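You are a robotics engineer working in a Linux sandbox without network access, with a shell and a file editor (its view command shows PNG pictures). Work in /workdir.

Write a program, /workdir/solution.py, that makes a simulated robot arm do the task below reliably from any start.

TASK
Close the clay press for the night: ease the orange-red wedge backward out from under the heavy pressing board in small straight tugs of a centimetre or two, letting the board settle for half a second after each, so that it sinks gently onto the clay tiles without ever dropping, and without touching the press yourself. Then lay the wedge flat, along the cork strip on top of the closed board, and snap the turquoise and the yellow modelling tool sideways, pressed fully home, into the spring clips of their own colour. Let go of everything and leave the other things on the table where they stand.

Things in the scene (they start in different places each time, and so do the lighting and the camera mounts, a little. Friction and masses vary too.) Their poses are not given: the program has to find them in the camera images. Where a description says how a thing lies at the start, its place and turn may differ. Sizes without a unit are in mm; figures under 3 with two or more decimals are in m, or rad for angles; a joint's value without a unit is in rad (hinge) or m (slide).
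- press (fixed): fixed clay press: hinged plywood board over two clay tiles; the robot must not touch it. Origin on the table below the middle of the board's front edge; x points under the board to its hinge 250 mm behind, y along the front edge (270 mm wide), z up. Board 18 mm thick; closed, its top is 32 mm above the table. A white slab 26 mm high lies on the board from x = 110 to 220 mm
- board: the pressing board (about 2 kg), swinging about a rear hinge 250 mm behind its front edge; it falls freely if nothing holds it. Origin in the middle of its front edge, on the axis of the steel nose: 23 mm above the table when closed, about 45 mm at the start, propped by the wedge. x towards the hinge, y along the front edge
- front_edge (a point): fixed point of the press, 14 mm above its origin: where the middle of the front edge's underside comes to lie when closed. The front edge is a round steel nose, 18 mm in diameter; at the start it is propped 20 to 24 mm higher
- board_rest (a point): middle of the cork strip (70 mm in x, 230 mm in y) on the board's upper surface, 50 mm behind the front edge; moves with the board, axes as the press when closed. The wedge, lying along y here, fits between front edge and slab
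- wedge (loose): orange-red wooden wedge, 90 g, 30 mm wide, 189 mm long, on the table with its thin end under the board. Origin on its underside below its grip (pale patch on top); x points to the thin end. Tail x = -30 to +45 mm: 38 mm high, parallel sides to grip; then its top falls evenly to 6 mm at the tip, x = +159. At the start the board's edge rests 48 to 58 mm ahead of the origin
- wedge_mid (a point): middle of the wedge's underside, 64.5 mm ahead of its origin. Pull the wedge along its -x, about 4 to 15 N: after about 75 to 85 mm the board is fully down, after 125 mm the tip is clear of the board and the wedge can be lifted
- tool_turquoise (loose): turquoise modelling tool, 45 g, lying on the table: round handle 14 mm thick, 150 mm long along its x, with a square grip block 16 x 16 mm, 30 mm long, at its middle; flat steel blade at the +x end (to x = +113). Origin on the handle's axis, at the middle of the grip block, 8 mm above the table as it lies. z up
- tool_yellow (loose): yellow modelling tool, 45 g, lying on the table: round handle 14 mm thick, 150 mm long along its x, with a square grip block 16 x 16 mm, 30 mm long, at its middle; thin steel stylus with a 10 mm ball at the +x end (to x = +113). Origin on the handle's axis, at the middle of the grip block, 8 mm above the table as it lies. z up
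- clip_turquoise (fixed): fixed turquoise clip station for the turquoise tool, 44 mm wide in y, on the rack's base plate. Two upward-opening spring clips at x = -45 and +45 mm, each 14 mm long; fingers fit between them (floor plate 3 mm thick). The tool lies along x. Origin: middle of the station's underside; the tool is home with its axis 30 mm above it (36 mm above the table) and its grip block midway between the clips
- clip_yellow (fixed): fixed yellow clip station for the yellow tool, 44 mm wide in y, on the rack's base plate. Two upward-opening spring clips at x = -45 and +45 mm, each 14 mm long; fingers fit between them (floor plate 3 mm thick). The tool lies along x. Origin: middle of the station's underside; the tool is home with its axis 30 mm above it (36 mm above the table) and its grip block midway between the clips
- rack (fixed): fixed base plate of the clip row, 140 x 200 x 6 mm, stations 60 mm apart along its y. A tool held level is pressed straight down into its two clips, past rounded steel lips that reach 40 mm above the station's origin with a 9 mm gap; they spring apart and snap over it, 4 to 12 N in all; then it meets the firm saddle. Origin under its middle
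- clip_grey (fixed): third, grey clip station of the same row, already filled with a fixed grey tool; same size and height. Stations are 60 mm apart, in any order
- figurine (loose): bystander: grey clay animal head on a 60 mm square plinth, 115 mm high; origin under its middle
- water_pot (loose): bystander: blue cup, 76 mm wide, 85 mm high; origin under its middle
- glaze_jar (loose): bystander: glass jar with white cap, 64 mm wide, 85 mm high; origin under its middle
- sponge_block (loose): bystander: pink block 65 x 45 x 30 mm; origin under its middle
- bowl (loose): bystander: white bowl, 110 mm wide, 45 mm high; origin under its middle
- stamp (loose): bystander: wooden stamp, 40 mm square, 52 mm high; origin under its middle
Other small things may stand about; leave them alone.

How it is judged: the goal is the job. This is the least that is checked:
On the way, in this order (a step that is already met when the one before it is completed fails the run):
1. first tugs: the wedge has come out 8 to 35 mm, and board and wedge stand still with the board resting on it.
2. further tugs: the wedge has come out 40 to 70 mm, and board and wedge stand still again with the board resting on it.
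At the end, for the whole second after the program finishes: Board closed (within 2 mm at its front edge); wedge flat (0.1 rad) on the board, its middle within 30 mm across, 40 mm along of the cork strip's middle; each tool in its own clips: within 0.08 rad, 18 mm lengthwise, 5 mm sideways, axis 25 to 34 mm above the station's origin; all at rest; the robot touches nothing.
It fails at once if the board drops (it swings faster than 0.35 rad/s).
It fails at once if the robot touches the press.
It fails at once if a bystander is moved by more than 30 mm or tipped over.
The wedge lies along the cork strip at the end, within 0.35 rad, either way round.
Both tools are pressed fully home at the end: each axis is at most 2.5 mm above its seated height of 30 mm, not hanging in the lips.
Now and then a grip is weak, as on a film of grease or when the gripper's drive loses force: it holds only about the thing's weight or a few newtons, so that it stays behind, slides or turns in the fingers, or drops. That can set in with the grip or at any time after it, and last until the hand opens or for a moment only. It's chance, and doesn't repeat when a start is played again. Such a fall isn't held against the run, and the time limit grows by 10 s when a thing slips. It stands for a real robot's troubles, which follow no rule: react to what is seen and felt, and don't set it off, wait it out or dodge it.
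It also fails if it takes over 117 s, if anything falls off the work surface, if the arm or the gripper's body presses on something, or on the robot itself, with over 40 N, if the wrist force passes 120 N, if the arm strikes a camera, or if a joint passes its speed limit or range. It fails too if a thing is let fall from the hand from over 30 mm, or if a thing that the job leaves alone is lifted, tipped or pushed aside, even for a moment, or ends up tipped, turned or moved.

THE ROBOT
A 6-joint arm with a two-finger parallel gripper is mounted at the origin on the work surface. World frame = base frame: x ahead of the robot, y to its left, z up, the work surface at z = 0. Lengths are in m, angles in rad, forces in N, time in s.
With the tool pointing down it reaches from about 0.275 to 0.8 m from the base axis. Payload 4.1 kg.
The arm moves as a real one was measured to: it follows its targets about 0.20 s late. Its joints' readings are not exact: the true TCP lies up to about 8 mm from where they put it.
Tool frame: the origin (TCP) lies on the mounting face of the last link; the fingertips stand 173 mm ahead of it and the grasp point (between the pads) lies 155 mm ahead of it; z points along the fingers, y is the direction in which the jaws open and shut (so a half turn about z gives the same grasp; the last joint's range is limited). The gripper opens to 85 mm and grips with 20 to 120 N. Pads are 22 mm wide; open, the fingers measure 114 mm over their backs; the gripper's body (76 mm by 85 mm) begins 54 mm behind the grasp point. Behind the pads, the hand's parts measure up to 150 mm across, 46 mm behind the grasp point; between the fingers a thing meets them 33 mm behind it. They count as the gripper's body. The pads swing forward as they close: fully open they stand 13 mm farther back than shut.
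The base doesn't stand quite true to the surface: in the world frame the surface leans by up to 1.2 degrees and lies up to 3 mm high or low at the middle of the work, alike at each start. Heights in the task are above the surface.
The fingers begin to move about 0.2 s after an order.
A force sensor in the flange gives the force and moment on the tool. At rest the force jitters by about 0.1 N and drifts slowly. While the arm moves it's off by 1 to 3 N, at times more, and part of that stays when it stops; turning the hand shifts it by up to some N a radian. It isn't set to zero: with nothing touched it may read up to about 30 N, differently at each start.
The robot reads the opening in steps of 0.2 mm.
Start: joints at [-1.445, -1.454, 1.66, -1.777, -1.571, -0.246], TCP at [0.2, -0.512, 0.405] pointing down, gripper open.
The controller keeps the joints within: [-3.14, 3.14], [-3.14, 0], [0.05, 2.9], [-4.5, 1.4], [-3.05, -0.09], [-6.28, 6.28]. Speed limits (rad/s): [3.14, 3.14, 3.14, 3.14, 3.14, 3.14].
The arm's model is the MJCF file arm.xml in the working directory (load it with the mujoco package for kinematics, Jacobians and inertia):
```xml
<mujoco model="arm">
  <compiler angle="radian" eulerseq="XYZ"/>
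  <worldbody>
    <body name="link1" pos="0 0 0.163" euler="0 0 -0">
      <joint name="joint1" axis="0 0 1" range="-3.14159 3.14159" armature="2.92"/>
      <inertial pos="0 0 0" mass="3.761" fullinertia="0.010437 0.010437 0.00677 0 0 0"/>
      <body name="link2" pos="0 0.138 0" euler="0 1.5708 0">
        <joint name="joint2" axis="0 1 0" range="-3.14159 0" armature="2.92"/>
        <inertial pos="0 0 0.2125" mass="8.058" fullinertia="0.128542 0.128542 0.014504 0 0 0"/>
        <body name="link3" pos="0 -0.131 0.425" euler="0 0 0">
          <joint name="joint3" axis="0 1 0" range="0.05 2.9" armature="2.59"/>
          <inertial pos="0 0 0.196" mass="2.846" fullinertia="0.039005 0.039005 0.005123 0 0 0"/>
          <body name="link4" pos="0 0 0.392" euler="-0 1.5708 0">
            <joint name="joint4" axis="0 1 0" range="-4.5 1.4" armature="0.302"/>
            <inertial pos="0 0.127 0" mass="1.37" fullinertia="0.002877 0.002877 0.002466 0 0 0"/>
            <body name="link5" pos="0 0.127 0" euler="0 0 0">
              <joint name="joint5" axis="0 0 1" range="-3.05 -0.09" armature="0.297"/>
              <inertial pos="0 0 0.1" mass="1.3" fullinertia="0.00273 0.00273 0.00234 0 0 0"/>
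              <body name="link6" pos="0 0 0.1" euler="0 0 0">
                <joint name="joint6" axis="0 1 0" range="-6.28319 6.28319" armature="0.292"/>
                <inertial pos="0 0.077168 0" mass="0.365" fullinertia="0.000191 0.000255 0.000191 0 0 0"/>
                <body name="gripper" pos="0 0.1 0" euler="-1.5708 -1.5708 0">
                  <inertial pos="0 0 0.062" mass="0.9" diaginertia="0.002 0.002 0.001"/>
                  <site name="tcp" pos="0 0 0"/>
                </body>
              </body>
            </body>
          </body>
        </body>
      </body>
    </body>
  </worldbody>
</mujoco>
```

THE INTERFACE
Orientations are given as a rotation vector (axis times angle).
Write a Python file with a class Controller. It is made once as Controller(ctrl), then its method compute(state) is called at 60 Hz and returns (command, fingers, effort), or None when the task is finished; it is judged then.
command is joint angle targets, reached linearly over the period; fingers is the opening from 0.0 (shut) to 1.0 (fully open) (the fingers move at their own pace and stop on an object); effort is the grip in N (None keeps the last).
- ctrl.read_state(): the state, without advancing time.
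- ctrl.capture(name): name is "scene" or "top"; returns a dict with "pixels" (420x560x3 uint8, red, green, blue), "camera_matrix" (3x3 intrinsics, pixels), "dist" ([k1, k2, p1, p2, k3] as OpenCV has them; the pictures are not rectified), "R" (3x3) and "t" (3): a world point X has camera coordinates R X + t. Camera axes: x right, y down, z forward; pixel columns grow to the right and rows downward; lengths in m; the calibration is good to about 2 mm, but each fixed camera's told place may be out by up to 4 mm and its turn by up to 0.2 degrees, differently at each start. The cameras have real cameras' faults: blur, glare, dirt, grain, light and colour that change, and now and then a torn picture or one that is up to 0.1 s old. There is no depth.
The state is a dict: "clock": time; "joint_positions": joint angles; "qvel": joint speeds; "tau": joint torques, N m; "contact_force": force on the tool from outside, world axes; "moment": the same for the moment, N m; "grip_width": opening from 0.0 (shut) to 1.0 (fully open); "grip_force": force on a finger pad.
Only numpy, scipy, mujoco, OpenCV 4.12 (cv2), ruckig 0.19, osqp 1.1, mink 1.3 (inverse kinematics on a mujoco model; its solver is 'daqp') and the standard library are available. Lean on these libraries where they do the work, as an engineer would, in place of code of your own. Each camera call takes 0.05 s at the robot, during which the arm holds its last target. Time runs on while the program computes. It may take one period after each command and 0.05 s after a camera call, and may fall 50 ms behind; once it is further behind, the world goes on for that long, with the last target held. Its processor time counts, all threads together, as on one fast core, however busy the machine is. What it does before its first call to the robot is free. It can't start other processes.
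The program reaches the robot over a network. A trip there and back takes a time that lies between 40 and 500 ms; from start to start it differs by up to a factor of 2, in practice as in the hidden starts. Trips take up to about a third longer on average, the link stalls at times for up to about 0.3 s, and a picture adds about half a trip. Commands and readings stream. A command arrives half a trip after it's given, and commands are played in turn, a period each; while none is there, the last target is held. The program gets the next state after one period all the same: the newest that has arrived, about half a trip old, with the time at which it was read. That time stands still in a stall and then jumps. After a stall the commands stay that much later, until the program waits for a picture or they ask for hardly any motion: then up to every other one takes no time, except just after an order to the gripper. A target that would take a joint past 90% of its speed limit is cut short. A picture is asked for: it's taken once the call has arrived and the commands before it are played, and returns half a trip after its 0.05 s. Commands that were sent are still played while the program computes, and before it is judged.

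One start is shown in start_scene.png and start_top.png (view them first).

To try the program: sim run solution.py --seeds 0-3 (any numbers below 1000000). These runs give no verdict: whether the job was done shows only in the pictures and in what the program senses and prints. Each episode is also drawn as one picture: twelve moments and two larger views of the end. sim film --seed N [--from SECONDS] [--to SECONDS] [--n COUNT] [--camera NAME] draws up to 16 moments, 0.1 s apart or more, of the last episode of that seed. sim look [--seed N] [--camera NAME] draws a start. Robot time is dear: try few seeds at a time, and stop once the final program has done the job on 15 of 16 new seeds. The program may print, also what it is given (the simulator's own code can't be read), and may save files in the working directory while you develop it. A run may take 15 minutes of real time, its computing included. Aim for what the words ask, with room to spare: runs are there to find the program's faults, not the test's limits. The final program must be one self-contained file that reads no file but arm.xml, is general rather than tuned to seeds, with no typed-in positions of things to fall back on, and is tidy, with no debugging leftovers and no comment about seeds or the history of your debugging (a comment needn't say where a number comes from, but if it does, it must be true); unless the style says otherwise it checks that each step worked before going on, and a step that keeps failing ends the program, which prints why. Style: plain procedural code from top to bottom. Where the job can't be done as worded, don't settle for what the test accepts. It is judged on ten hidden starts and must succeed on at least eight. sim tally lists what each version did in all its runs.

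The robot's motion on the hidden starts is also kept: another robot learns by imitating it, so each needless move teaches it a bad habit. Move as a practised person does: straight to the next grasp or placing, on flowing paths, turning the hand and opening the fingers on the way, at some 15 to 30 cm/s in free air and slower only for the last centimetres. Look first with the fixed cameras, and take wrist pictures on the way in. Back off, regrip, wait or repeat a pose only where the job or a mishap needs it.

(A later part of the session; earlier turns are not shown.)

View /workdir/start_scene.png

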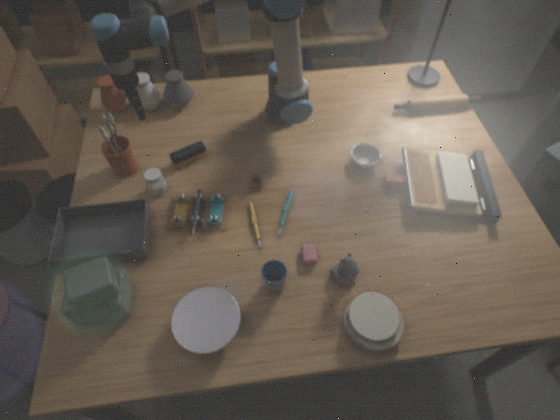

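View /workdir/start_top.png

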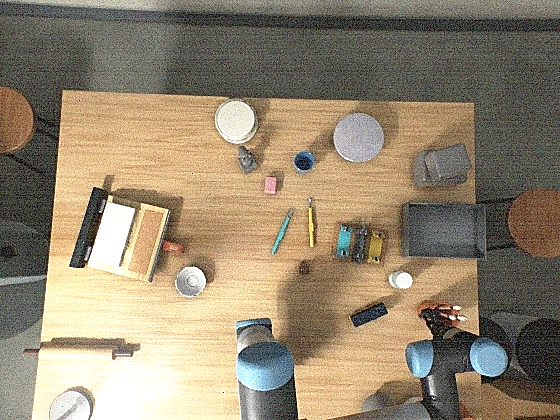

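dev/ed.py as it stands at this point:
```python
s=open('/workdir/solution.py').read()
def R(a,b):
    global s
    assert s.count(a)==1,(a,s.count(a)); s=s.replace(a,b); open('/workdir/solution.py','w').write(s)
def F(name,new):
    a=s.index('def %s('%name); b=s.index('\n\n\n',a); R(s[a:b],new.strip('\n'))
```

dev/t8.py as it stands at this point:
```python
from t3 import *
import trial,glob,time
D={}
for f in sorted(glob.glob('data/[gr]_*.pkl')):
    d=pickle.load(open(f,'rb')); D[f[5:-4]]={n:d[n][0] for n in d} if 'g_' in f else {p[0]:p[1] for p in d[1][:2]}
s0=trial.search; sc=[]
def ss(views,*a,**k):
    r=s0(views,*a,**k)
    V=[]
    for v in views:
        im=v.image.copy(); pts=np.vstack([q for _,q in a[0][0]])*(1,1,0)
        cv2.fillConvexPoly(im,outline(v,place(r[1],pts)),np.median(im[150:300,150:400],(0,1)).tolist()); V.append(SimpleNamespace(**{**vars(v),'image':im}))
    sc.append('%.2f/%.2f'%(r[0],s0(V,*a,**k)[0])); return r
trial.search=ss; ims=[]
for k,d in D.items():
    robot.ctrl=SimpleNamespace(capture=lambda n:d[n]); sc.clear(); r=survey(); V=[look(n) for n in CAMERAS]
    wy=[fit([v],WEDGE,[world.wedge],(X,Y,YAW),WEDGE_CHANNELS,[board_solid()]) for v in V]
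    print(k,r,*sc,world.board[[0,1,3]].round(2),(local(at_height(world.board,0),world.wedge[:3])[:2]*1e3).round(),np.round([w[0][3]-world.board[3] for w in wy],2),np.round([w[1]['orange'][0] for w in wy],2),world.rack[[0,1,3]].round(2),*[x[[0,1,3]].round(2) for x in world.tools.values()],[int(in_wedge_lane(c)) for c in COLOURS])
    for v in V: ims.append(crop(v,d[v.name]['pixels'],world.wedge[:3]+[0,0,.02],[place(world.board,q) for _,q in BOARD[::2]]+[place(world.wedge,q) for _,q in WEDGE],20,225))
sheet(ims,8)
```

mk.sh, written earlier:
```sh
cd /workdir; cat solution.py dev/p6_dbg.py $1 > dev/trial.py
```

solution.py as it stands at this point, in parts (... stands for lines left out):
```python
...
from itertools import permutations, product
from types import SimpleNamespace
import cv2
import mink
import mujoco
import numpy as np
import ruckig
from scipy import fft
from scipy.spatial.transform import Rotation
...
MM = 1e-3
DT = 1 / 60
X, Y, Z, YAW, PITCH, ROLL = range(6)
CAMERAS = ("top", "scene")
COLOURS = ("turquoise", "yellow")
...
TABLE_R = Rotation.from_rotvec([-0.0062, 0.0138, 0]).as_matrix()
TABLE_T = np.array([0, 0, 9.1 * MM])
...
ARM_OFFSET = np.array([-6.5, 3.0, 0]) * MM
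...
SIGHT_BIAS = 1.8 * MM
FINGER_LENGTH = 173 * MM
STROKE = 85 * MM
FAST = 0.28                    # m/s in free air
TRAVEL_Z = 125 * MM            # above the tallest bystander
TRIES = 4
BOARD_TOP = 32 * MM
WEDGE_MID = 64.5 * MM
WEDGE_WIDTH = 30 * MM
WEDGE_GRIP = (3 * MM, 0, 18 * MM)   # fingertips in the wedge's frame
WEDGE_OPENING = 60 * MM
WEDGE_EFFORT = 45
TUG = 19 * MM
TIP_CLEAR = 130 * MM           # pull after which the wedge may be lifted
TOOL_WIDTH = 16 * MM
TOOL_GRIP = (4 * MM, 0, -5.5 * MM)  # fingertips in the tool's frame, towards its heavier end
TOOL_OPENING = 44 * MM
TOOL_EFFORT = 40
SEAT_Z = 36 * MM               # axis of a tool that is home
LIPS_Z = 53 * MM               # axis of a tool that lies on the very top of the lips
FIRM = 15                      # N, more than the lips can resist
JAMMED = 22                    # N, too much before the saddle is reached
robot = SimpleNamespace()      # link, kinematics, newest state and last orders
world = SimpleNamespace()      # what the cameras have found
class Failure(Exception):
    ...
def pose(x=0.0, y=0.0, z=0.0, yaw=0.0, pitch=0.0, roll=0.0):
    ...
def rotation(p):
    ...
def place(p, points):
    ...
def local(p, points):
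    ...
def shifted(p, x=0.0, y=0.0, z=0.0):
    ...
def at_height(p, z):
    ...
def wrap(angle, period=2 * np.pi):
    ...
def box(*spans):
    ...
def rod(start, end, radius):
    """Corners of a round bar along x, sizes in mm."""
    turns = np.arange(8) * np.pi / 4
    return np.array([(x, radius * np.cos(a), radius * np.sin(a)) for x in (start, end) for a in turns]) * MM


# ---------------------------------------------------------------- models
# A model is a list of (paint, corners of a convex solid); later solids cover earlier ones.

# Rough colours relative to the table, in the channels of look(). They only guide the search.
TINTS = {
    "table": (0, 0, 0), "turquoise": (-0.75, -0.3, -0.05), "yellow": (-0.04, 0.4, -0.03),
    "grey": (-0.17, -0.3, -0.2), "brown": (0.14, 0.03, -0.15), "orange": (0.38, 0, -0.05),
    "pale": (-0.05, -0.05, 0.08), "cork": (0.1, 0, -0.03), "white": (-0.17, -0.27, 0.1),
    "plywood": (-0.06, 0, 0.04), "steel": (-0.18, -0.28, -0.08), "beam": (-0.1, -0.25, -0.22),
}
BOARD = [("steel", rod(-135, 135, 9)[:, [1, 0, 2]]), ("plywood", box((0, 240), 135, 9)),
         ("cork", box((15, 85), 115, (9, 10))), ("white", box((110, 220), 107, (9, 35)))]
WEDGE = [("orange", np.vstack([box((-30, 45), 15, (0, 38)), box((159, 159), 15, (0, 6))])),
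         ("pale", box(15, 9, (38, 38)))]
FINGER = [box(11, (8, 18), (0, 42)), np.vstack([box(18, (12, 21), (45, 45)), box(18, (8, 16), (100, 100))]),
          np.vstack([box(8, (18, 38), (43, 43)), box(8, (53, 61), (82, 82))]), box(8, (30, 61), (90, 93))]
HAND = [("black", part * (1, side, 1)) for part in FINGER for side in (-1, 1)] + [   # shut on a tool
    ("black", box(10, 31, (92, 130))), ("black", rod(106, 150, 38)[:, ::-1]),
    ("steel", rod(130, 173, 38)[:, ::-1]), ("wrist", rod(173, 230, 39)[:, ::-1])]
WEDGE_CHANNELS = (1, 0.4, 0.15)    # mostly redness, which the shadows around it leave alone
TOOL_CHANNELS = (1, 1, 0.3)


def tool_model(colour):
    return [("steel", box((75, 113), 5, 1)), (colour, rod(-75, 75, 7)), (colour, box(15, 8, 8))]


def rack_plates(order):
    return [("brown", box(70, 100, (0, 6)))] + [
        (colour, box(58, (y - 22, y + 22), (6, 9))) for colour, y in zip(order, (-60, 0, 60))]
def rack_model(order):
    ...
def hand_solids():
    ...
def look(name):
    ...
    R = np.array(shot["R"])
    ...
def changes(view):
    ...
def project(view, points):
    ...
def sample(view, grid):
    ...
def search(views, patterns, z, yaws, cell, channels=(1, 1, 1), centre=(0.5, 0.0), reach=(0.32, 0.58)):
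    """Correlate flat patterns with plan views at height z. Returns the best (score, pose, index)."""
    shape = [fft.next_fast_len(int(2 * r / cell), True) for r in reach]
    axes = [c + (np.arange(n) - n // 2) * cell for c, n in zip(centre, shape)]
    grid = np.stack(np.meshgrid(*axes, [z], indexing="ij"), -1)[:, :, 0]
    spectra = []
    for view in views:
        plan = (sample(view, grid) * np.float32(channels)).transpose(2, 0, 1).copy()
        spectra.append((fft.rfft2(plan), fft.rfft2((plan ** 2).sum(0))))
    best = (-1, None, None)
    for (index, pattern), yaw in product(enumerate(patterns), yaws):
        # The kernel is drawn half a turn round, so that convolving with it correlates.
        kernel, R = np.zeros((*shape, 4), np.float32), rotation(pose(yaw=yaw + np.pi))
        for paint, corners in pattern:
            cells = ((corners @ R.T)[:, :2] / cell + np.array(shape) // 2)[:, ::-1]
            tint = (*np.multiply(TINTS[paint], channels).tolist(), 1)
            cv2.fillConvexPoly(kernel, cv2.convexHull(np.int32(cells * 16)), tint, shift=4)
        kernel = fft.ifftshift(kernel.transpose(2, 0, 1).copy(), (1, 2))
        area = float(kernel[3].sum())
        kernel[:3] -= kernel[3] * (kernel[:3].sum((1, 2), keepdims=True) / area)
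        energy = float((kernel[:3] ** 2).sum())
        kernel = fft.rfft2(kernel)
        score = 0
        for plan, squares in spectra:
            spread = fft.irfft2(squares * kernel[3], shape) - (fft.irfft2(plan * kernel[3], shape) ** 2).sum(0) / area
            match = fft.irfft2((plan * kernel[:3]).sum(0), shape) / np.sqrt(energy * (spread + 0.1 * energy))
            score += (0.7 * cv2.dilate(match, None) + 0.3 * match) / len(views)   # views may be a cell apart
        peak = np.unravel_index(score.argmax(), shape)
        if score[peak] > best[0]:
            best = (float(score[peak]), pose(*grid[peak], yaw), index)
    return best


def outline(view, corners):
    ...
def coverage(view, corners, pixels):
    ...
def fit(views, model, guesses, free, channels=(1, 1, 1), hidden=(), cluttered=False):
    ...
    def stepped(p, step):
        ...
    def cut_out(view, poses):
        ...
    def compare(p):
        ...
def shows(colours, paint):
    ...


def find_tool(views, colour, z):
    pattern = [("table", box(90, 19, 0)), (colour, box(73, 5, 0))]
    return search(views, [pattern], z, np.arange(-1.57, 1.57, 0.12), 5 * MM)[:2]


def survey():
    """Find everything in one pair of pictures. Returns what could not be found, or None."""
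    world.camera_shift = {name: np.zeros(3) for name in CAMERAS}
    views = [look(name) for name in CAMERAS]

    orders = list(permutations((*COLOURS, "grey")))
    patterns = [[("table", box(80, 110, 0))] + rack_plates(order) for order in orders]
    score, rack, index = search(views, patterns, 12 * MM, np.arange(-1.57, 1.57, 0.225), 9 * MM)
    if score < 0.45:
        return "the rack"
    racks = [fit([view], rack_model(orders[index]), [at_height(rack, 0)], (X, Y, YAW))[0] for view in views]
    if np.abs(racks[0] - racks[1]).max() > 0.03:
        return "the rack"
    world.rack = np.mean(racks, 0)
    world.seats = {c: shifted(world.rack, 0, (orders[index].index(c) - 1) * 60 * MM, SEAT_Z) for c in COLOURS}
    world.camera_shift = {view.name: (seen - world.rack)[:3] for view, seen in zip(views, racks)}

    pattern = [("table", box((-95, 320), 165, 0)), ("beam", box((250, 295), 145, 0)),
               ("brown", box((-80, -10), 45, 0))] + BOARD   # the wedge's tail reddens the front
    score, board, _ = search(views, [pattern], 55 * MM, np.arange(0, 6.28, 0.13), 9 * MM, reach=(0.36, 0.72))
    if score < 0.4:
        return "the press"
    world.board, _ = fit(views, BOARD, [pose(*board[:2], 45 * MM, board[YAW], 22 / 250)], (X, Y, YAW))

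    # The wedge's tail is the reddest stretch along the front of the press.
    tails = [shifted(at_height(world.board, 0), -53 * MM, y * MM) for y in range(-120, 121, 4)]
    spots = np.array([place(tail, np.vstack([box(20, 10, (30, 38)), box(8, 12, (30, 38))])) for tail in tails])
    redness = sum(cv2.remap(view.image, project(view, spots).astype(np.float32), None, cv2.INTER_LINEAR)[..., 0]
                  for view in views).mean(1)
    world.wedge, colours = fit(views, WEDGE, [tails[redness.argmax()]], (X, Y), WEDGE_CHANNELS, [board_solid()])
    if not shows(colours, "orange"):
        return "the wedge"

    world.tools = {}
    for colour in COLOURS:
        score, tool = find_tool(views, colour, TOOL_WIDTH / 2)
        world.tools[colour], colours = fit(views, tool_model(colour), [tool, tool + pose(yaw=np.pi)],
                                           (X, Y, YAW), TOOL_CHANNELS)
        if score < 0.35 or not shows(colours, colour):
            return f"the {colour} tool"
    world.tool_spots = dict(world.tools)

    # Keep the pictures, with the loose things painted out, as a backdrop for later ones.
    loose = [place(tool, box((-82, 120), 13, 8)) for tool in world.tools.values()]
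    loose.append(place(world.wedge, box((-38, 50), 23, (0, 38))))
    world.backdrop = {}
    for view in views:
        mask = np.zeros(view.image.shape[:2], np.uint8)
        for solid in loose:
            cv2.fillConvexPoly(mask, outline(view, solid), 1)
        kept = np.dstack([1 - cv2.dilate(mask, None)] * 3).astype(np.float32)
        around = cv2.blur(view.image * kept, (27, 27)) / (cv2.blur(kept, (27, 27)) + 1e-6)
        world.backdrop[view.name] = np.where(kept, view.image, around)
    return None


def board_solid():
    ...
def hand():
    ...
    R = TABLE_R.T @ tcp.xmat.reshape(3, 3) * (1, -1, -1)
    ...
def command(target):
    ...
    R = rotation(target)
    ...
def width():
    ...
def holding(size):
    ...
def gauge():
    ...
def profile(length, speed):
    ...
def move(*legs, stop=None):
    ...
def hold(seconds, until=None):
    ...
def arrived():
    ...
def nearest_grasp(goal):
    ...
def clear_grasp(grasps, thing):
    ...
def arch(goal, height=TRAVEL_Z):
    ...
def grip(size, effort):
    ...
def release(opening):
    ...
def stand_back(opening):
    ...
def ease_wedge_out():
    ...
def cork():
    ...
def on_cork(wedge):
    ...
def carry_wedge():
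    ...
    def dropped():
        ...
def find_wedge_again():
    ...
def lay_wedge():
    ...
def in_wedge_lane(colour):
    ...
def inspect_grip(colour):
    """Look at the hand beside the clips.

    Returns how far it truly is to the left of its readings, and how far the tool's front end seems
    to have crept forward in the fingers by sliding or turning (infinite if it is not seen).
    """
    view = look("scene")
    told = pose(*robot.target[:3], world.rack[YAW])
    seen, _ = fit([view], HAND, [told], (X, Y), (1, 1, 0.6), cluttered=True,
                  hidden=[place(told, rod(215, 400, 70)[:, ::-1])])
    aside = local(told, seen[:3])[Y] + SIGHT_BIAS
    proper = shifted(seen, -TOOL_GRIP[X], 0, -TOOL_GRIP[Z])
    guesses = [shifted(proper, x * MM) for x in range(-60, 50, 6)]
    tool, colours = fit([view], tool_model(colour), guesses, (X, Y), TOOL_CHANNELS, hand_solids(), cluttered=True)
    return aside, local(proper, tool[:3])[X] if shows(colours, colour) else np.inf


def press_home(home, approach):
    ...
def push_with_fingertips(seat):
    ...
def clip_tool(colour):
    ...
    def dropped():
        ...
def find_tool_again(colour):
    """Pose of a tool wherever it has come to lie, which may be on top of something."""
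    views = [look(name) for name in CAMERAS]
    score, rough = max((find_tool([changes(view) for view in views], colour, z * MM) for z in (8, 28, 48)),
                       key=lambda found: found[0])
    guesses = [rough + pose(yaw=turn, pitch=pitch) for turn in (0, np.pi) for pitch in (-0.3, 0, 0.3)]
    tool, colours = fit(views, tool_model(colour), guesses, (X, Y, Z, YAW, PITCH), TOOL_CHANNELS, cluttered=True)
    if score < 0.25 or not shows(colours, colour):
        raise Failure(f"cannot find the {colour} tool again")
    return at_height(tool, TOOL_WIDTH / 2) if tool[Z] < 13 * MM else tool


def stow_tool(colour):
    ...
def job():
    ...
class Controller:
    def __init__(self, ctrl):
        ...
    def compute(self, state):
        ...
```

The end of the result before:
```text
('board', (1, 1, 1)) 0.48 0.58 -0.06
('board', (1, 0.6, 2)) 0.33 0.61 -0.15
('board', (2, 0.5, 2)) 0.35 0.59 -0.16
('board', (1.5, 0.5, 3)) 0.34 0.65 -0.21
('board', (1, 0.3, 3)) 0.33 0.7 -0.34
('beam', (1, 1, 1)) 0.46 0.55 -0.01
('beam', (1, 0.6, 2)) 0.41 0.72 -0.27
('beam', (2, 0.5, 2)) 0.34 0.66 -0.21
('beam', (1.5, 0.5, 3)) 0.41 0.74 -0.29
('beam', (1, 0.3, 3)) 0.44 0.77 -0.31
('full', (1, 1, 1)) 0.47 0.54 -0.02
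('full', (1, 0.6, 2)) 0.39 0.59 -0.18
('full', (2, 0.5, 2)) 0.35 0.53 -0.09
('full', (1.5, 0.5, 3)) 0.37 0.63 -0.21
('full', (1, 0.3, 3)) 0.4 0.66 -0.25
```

```bash
cd /workdir; sed '/^C=list/,$d' dev/t9.py > dev/ds.py; cat > dev/t10.py <<'E'
from ds import *
g=np.stack(np.meshgrid(np.arange(-120,360,4),np.arange(-200,200,4),[0],indexing='ij'),-1)[:,:,0]*MM
def one(k):
    V=[view_of((n,D[k][n])) for n in CAMERAS]
    r=search(V,[BOARD],.055,np.arange(1.04,1.8,.13),.009,centre=(.55,.35),reach=(.3,.35))[1]
    b=fit(V,BOARD,[pose(*r[:2],.045,r[3],.088)],(X,Y,YAW))[0]
    return [(s:=sample(v,place(at_height(b,.055),g)))-np.median(s[:10],(0,1)) for v in V]
A=np.array(Pool(4).map(one,D)); m=A.mean(0); sd=A.std(0)
im=np.vstack([np.hstack([128+m[i,...,c]*350 for c in range(3)]+[sd[i,...,c]*1400 for c in range(3)]) for i in(0,1)])
save('f',cv2.resize(np.dstack([im]*3),None,fx=3,fy=3))
for x in range(-100,340,12): i=(x+120)//4; print(x,m[:,i,30:70].mean(1).round(2).tolist(),sd[:,i,30:70].mean((0,1)).round(2),m[:,i,18:20].mean((0,1)).round(2)) if 0 else print(x,*m[:,i,30:70].mean(1).round(2),sd[:,i,30:70].mean((0,1)).round(2),m[:,i,18:20].mean((0,1)).round(2))
E
OMP_NUM_THREADS=1 python dev/t10.py
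```

View /workdir/pics/f.png

```text
-100 [ 0.04  0.01 -0.04] [ 0.02  0.   -0.04] [0.06 0.04 0.05] [-0.01 -0.02  0.01]
-88 [ 0.08  0.01 -0.05] [ 0.07 -0.   -0.06] [0.1  0.04 0.06] [-0.01 -0.02  0.01]
-76 [ 0.09  0.01 -0.05] [ 0.09 -0.   -0.06] [0.1  0.04 0.06] [-0.   -0.01 -0.01]
-64 [ 0.09  0.02 -0.08] [ 0.08 -0.   -0.08] [0.1  0.05 0.08] [ 0.01 -0.01 -0.04]
-52 [ 0.12  0.04 -0.13] [ 0.08 -0.01 -0.11] [0.09 0.05 0.07] [ 0.02  0.   -0.09]
-40 [ 0.15  0.03 -0.16] [ 0.1  -0.02 -0.13] [0.1  0.06 0.07] [ 0.03  0.   -0.12]
-28 [ 0.18  0.04 -0.2 ] [ 0.11 -0.02 -0.16] [0.11 0.07 0.07] [ 0.04 -0.   -0.14]
-16 [ 0.15 -0.07 -0.23] [ 0.04 -0.12 -0.17] [0.13 0.08 0.06] [ 0.02 -0.07 -0.16]
-4 [-0.06 -0.19 -0.06] [-0.1  -0.18 -0.04] [0.09 0.06 0.07] [-0.08 -0.18 -0.04]
8 [-0.08 -0.08  0.02] [-0.04 -0.01  0.02] [0.06 0.06 0.03] [-0.08 -0.06  0.04]
20 [ 0.03  0.02 -0.03] [ 0.03 -0.   -0.02] [0.03 0.03 0.02] [-0.05 -0.04  0.02]
32 [ 0.05  0.02 -0.02] [ 0.03 -0.   -0.02] [0.03 0.03 0.02] [-0.05 -0.04  0.02]
44 [ 0.04  0.02 -0.02] [ 0.03 -0.   -0.02] [0.03 0.03 0.02] [-0.05 -0.04  0.02]
56 [ 0.04  0.02 -0.01] [ 0.03 -0.   -0.02] [0.03 0.03 0.02] [-0.05 -0.04  0.02]
68 [ 0.04  0.02 -0.01] [ 0.03  0.   -0.02] [0.03 0.04 0.02] [-0.05 -0.04  0.02]
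80 [-0.01 -0.01 -0.01] [-0.01 -0.02 -0.01] [0.05 0.04 0.04] [-0.06 -0.04  0.02]
92 [-0.01  0.02 -0.07] [-0.04  0.   -0.05] [0.06 0.07 0.08] [-0.07 -0.04  0.01]
104 [ 0.02  0.   -0.16] [-0.05 -0.07 -0.14] [0.06 0.08 0.06] [-0.05 -0.04 -0.03]
116 [-0.09 -0.2  -0.04] [-0.12 -0.21 -0.01] [0.07 0.07 0.06] [-0.05 -0.04 -0.05]
128 [-0.16 -0.28  0.07] [-0.15 -0.18  0.08] [0.05 0.04 0.02] [-0.06 -0.05 -0.04]
140 [-0.16 -0.28  0.07] [-0.15 -0.18  0.08] [0.05 0.04 0.02] [-0.06 -0.05 -0.05]
152 [-0.16 -0.28  0.07] [-0.15 -0.18  0.08] [0.05 0.04 0.02] [-0.06 -0.06 -0.05]
164 [-0.16 -0.28  0.07] [-0.15 -0.18  0.08] [0.05 0.04 0.02] [-0.06 -0.06 -0.05]
176 [-0.16 -0.28  0.07] [-0.15 -0.18  0.08] [0.05 0.04 0.03] [-0.07 -0.06 -0.05]
188 [-0.16 -0.28  0.07] [-0.15 -0.18  0.08] [0.05 0.04 0.03] [-0.07 -0.07 -0.04]
200 [-0.16 -0.28  0.07] [-0.15 -0.18  0.08] [0.05 0.04 0.03] [-0.09 -0.08 -0.01]
212 [-0.16 -0.28  0.07] [-0.15 -0.17  0.08] [0.05 0.05 0.03] [-0.09 -0.09  0.02]
224 [ 0.01 -0.08 -0.13] [-0.08 -0.05 -0.08] [0.1  0.14 0.14] [-0.01 -0.06 -0.1 ]
236 [ 0.08  0.04 -0.24] [-0.04 -0.08 -0.2 ] [0.08 0.12 0.09] [ 0.04 -0.02 -0.2 ]
248 [ 0.05 -0.08 -0.24] [-0.05 -0.15 -0.21] [0.09 0.13 0.08] [ 0.03 -0.15 -0.26]
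260 [-0.09 -0.25 -0.11] [-0.13 -0.25 -0.12] [0.1 0.1 0.1] [-0.09 -0.25 -0.12]
272 [-0.1  -0.25 -0.07] [-0.13 -0.23 -0.09] [0.08 0.06 0.11] [-0.1  -0.24 -0.09]
284 [-0.09 -0.14 -0.01] [-0.05 -0.1  -0.  ] [0.05 0.05 0.06] [-0.05 -0.11 -0.02]
296 [-0.11 -0.07  0.04] [-0.02 -0.02  0.03] [0.04 0.04 0.02] [-0.05 -0.04  0.04]
308 [-0.11 -0.07  0.04] [-0.03 -0.02  0.04] [0.04 0.04 0.02] [-0.06 -0.03  0.04]
320 [-0.12 -0.08  0.05] [-0.03 -0.02  0.04] [0.04 0.04 0.02] [-0.05 -0.03  0.04]
332 [-0.12 -0.08  0.05] [-0.03 -0.02  0.04] [0.05 0.05 0.03] [-0.05 -0.03  0.04]
```

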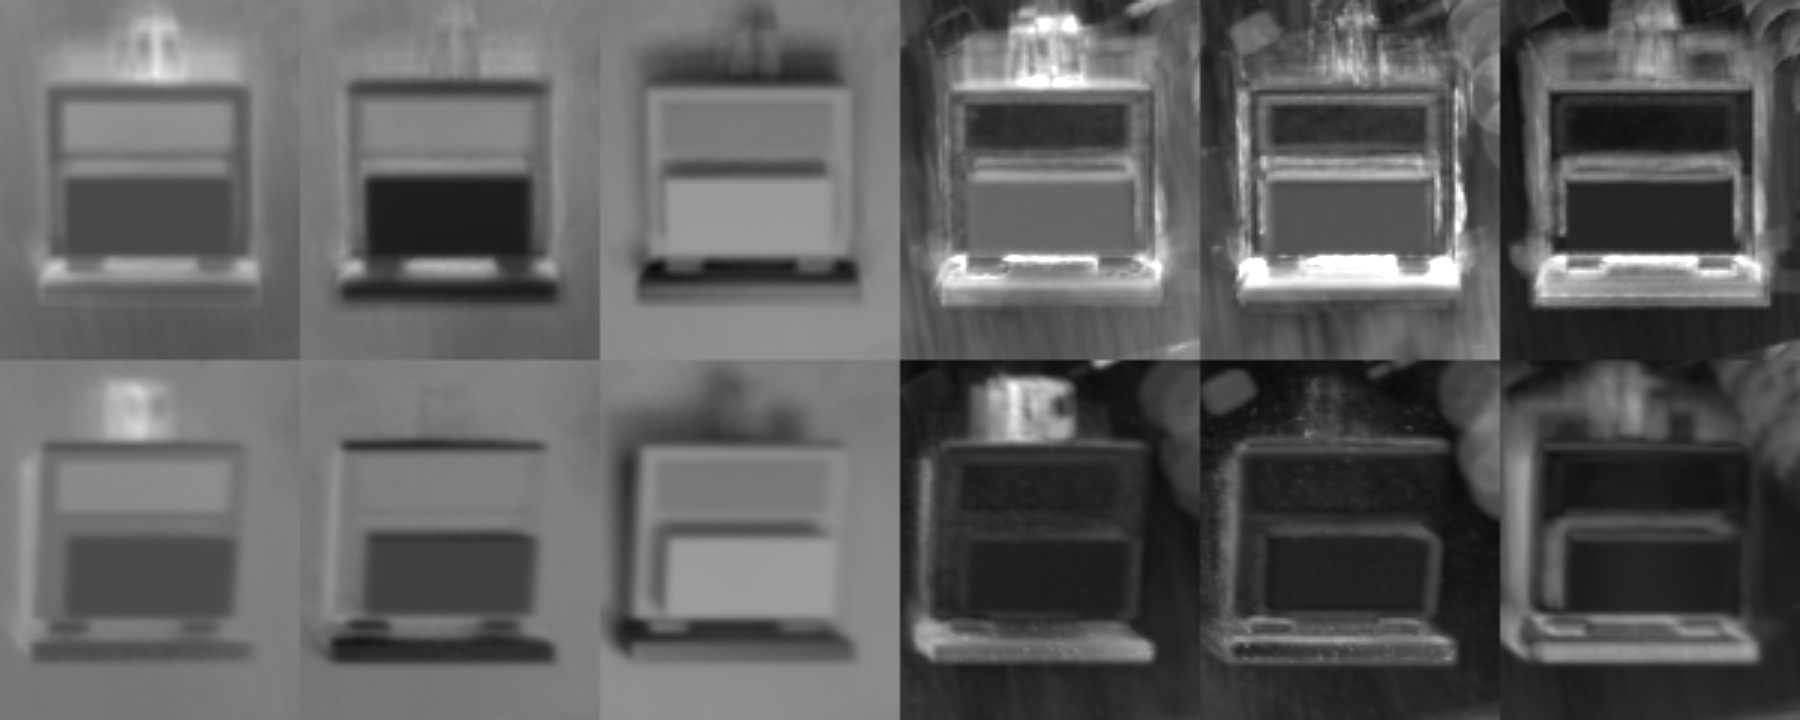

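```bash
cd /workdir/dev; python - <<'E'
from ed import R,F
import ed
R("/ np.sqrt(energy * (spread + 0.1 * energy))","/ (0.5 * (energy + spread))")
R('"cork": (0.1, 0, -0.03), "white": (-0.17, -0.27, 0.1)','"cork": (0.05, 0, -0.02), "white": (-0.16, -0.23, 0.08)')
R('"plywood": (-0.06, 0, 0.04), "steel": (-0.18, -0.28, -0.08), "beam": (-0.1, -0.25, -0.22),','"plywood": (-0.06, -0.04, 0.02), "steel": (-0.12, -0.24, -0.08), "shade": (0.05, -0.03, -0.18),')
R("""    pattern = [("table", box((-95, 320), 165, 0)), ("beam", box((250, 295), 145, 0)),
               ("brown", box((-80, -10), 45, 0))] + BOARD   # the wedge's tail reddens the front
    score, board, _ = search(views, [pattern],""","""    score, board, _ = search(views, [PRESS_PLAN],""")
R("WEDGE = [",'''PRESS_PLAN = [("shade", box((-45, 0), 130, 0)), ("brown", box((-80, -10), 45, 0)), *BOARD[:3],
              ("shade", box((98, 110), 107, 0)), ("shade", box((224, 255), 140, 0)),
              ("steel", box((255, 280), 145, 0)), BOARD[3]]
WEDGE = [''')
a=ed.s.index("    # The wedge's tail is the reddest"); b=ed.s.index('        return "the wedge"')
R(ed.s[a:b],'''    # The wedge lies square to the press; its tail is redder than the table on both sides of it.
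    press = at_height(world.board, 0)
    front = np.array([[(x, y, 34) for x in (-76, -72, -36, -30, -24)] for y in range(-152, 153, 4)]) * MM
    ridge = 0
    for view in views:
        redness = np.convolve(sample(view, place(press, front))[..., 0].mean(1), np.ones(5) / 5, "same")
        ridge += redness[8:-8] - np.maximum(redness[:-16], redness[16:])
    tail = shifted(press, -53 * MM, front[8 + ridge.argmax(), 0, Y])
    world.wedge, colours = fit(views, WEDGE, [tail], (X, Y), WEDGE_CHANNELS, [board_solid()])
    if not shows(colours, "orange") or np.abs(world.wedge - tail).max() > 13 * MM:
''')
R("""        world.tools[colour], colours = fit(views, tool_model(colour), [tool, tool + pose(yaw=np.pi)],
                                           (X, Y, YAW), TOOL_CHANNELS)
""","""        tool, colours = fit(views, tool_model(colour)[1:], [tool], (X, Y, YAW), TOOL_CHANNELS)
        world.tools[colour] = steel_end_first(views, tool)
""")
R("def survey(",'''def steel_end_first(views, tool):
    """The tool's pose, turned so that x points to the end beyond which a grey streak lies."""
    def streak(p):
        grid = np.array([[(x, y, 0) for x in range(84, 112, 3)] for y in (-13, 0, 13)]) * MM
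        right, middle, left = sum(sample(view, place(p, grid))[..., :2].sum((1, 2)) for view in views)
        return min(left, right) - middle

    return max(tool, pose(*tool[:3], tool[YAW] + np.pi, -tool[PITCH]), key=streak)


def survey(''')
R("""    guesses = [rough + pose(yaw=turn, pitch=pitch) for turn in (0, np.pi) for pitch in (-0.3, 0, 0.3)]
    tool, colours = fit(views, tool_model(colour), guesses,""","""    guesses = [rough + pose(pitch=pitch) for pitch in (-0.3, 0, 0.3)]
    tool, colours = fit(views, tool_model(colour)[1:], guesses,""")
R("    return at_height(tool, TOOL_WIDTH / 2) if tool[Z] < 13 * MM else tool","    return steel_end_first(views, at_height(tool, TOOL_WIDTH / 2) if tool[Z] < 13 * MM else tool)")
R('''def tool_model(colour):
    return [("steel", box((75, 113), 5, 1)), (colour, rod(-75, 75, 7)), (colour, box(15, 8, 8))]''','''def handle_model(colour):
    return [(colour, rod(-75, 75, 7)), (colour, box(15, 8, 8))]''')
R("WEDGE_CHANNELS = ",'TOOL_END = [("steel", box((75, 113), 5, 1))]\nWEDGE_CHANNELS = ')
ed.s=ed.s.replace("tool_model(colour)[1:]","handle_model(colour)")
R("tool_model(colour), guesses, (X, Y), TOOL_CHANNELS, hand_solids(), cluttered=True)","TOOL_END + handle_model(colour), guesses, (X, Y), TOOL_CHANNELS,\n                        hand_solids(), cluttered=True)")
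E
cd ..; sh dev/mk.sh; OMP_NUM_THREADS=1 python dev/t8.py
```

View /workdir/pics/f.png

```text
g_385187 None 0.77/0.40 0.81/0.45 0.71/0.39 0.57/0.37 [0.58 0.24 1.43] [-47.  -9.] [-0.01 -0.07] [0.32 0.33] [ 0.54 -0.27 -0.11] [ 0.47 -0.1   0.07] [0.41 0.12 0.15] [0, 0]
g_410028 the wedge 0.84/0.45 0.66/0.48 [0.63 0.25 1.39] [-56. -13.] [0.28 0.02] [0.29 0.32] [ 0.44 -0.27  0.24] [ 0.47 -0.1   0.07] [0.41 0.12 0.15] [0, 0]
g_429886 None 0.80/0.45 0.70/0.50 0.71/0.39 0.64/0.39 [0.54 0.31 1.4 ] [-48. -45.] [0.29 0.04] [0.35 0.27] [ 0.44 -0.36 -0.22] [ 0.48 -0.09 -0.17] [ 0.56 -0.02 -0.42] [0, 0]
g_482965 None 0.75/0.40 0.70/0.43 0.68/0.40 0.60/0.46 [0.54 0.23 1.41] [-52.  31.] [0.35 0.08] [0.21 0.29] [ 0.43 -0.37 -0.15] [ 0.43 -0.14  0.16] [ 0.58 -0.06 -0.41] [0, 0]
g_500836 None 0.77/0.41 0.72/0.47 0.74/0.38 0.58/0.37 [0.64 0.22 1.5 ] [-56.   7.] [-0.09  0.02] [0.25 0.31] [ 0.57 -0.36 -0.02] [0.47 0.11 0.36] [ 0.57 -0.04  0.54] [0, 1]
g_508723 None 0.82/0.42 0.73/0.46 0.71/0.39 0.61/0.36 [0.56 0.38 1.42] [-51.  23.] [0.2  0.06] [0.25 0.29] [ 0.53 -0.26 -0.01] [ 0.55 -0.06  0.41] [0.46 0.01 0.2 ] [0, 0]
g_554790 the wedge 0.75/0.38 0.66/0.45 [0.51 0.18 1.51] [-53. -40.] [0.33 0.06] [0.16 0.31] [ 0.47 -0.21 -0.03] [ 0.55 -0.06  0.41] [0.46 0.01 0.2 ] [1, 1]
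g_613139 the wedge 0.76/0.41 0.74/0.51 [0.51 0.27 1.34] [-53.  25.] [0.28 0.1 ] [0.2  0.33] [ 0.63 -0.25  0.14] [ 0.55 -0.06  0.41] [0.46 0.01 0.2 ] [0, 0]
g_624152 None 0.76/0.42 0.73/0.48 0.73/0.39 0.58/0.36 [0.56 0.33 1.44] [-57.  17.] [ 0.08 -0.01] [0.26 0.32] [ 0.48 -0.35 -0.21] [ 0.52 -0.09 -0.03] [ 0.54 -0.2  -0.27] [0, 0]
g_661882 None 0.79/0.44 0.77/0.49 0.75/0.40 0.55/0.36 [0.54 0.19 1.26] [-53.  28.] [ 0.11 -0.01] [0.21 0.26] [ 0.58 -0.33  0.23] [ 0.45 -0.03  0.22] [ 0.59 -0.1  -0.31] [1, 0]
g_679395 the wedge 0.80/0.40 0.75/0.50 [0.49 0.28 1.34] [-58. -10.] [0.04 0.01] [0.17 0.34] [ 0.55 -0.3  -0.05] [ 0.45 -0.03  0.22] [ 0.59 -0.1  -0.31] [0, 0]
g_685691 None 0.79/0.39 0.71/0.51 0.77/0.39 0.58/0.33 [0.59 0.21 1.46] [-52.  -5.] [0.03 0.12] [0.34 0.26] [ 0.45 -0.39  0.03] [ 0.61 -0.2   0.14] [ 0.58 -0.09 -0.22] [0, 0]
g_702671 None 0.80/0.40 0.66/0.49 0.74/0.38 0.55/0.31 [0.58 0.23 1.26] [-53.  23.] [0.06 0.07] [0.32 0.21] [ 0.59 -0.26  0.06] [ 0.42 -0.13  0.13] [ 0.55 -0.04 -0.3 ] [0, 0]
g_741742 None 0.76/0.43 0.75/0.50 0.74/0.40 0.59/0.35 [0.61 0.27 1.29] [-49.  15.] [0.16 0.09] [0.33 0.32] [ 0.6  -0.25  0.13] [ 0.59 -0.04  0.09] [ 0.45 -0.13  0.19] [0, 0]
g_780433 None 0.78/0.44 0.65/0.45 0.72/0.39 0.60/0.39 [0.64 0.21 1.47] [-60. -12.] [ 0.04 -0.03] [0.32 0.26] [ 0.5  -0.25 -0.23] [ 0.44 -0.09  0.15] [ 0.51 -0.02  0.02] [0, 1]
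g_922539 the wedge 0.79/0.36 0.68/0.52 [0.53 0.38 1.35] [-53. -31.] [0.45 0.04] [0.28 0.33] [ 0.46 -0.36  0.08] [ 0.44 -0.09  0.15] [ 0.51 -0.02  0.02] [0, 0]
r_468234 None 0.82/0.45 0.69/0.55 0.79/0.40 0.63/0.34 [0.62 0.24 1.53] [-55.  32.] [0.05 0.03] [0.34 0.32] [ 0.54 -0.37 -0.08] [ 0.45 -0.16  0.25] [0.43 0.08 0.1 ] [0, 0]
r_555189 None 0.82/0.43 0.76/0.49 0.70/0.39 0.57/0.37 [0.57 0.29 1.42] [-53.  -8.] [0.31 0.05] [0.3  0.33] [ 0.5  -0.38 -0.04] [ 0.58 -0.19  0.32] [0.43 0.1  3.41] [0, 0]
r_586193 None 0.78/0.41 0.72/0.50 0.74/0.38 0.60/0.36 [0.5  0.32 1.27] [-53.  22.] [-0.06  0.1 ] [0.25 0.28] [ 0.49 -0.26 -0.04] [ 0.59 -0.12 -0.32] [ 0.49 -0.02  0.06] [0, 0]
r_597155 None 0.83/0.45 0.68/0.50 0.70/0.37 0.58/0.35 [0.61 0.28 1.33] [-53.  -4.] [-0.07 -0.02] [0.17 0.4 ] [ 0.56 -0.37 -0.03] [ 0.56 -0.07 -0.34] [0.45 0.04 0.29] [0, 1]
r_674038 None 0.79/0.42 0.75/0.51 0.63/0.39 0.56/0.32 [0.49 0.3  1.26] [-47.   9.] [0.03 0.04] [0.13 0.22] [ 0.56 -0.23  0.17] [ 0.55 -0.03  0.12] [0.43 0.01 0.27] [0, 0]
r_787388 None 0.82/0.44 0.75/0.43 0.72/0.39 0.61/0.37 [0.57 0.16 1.27] [-50. -34.] [0.03 0.  ] [0.38 0.35] [ 0.47 -0.38 -0.03] [ 0.49  0.01 -0.21] [ 0.59 -0.15  0.28] [1, 0]
```

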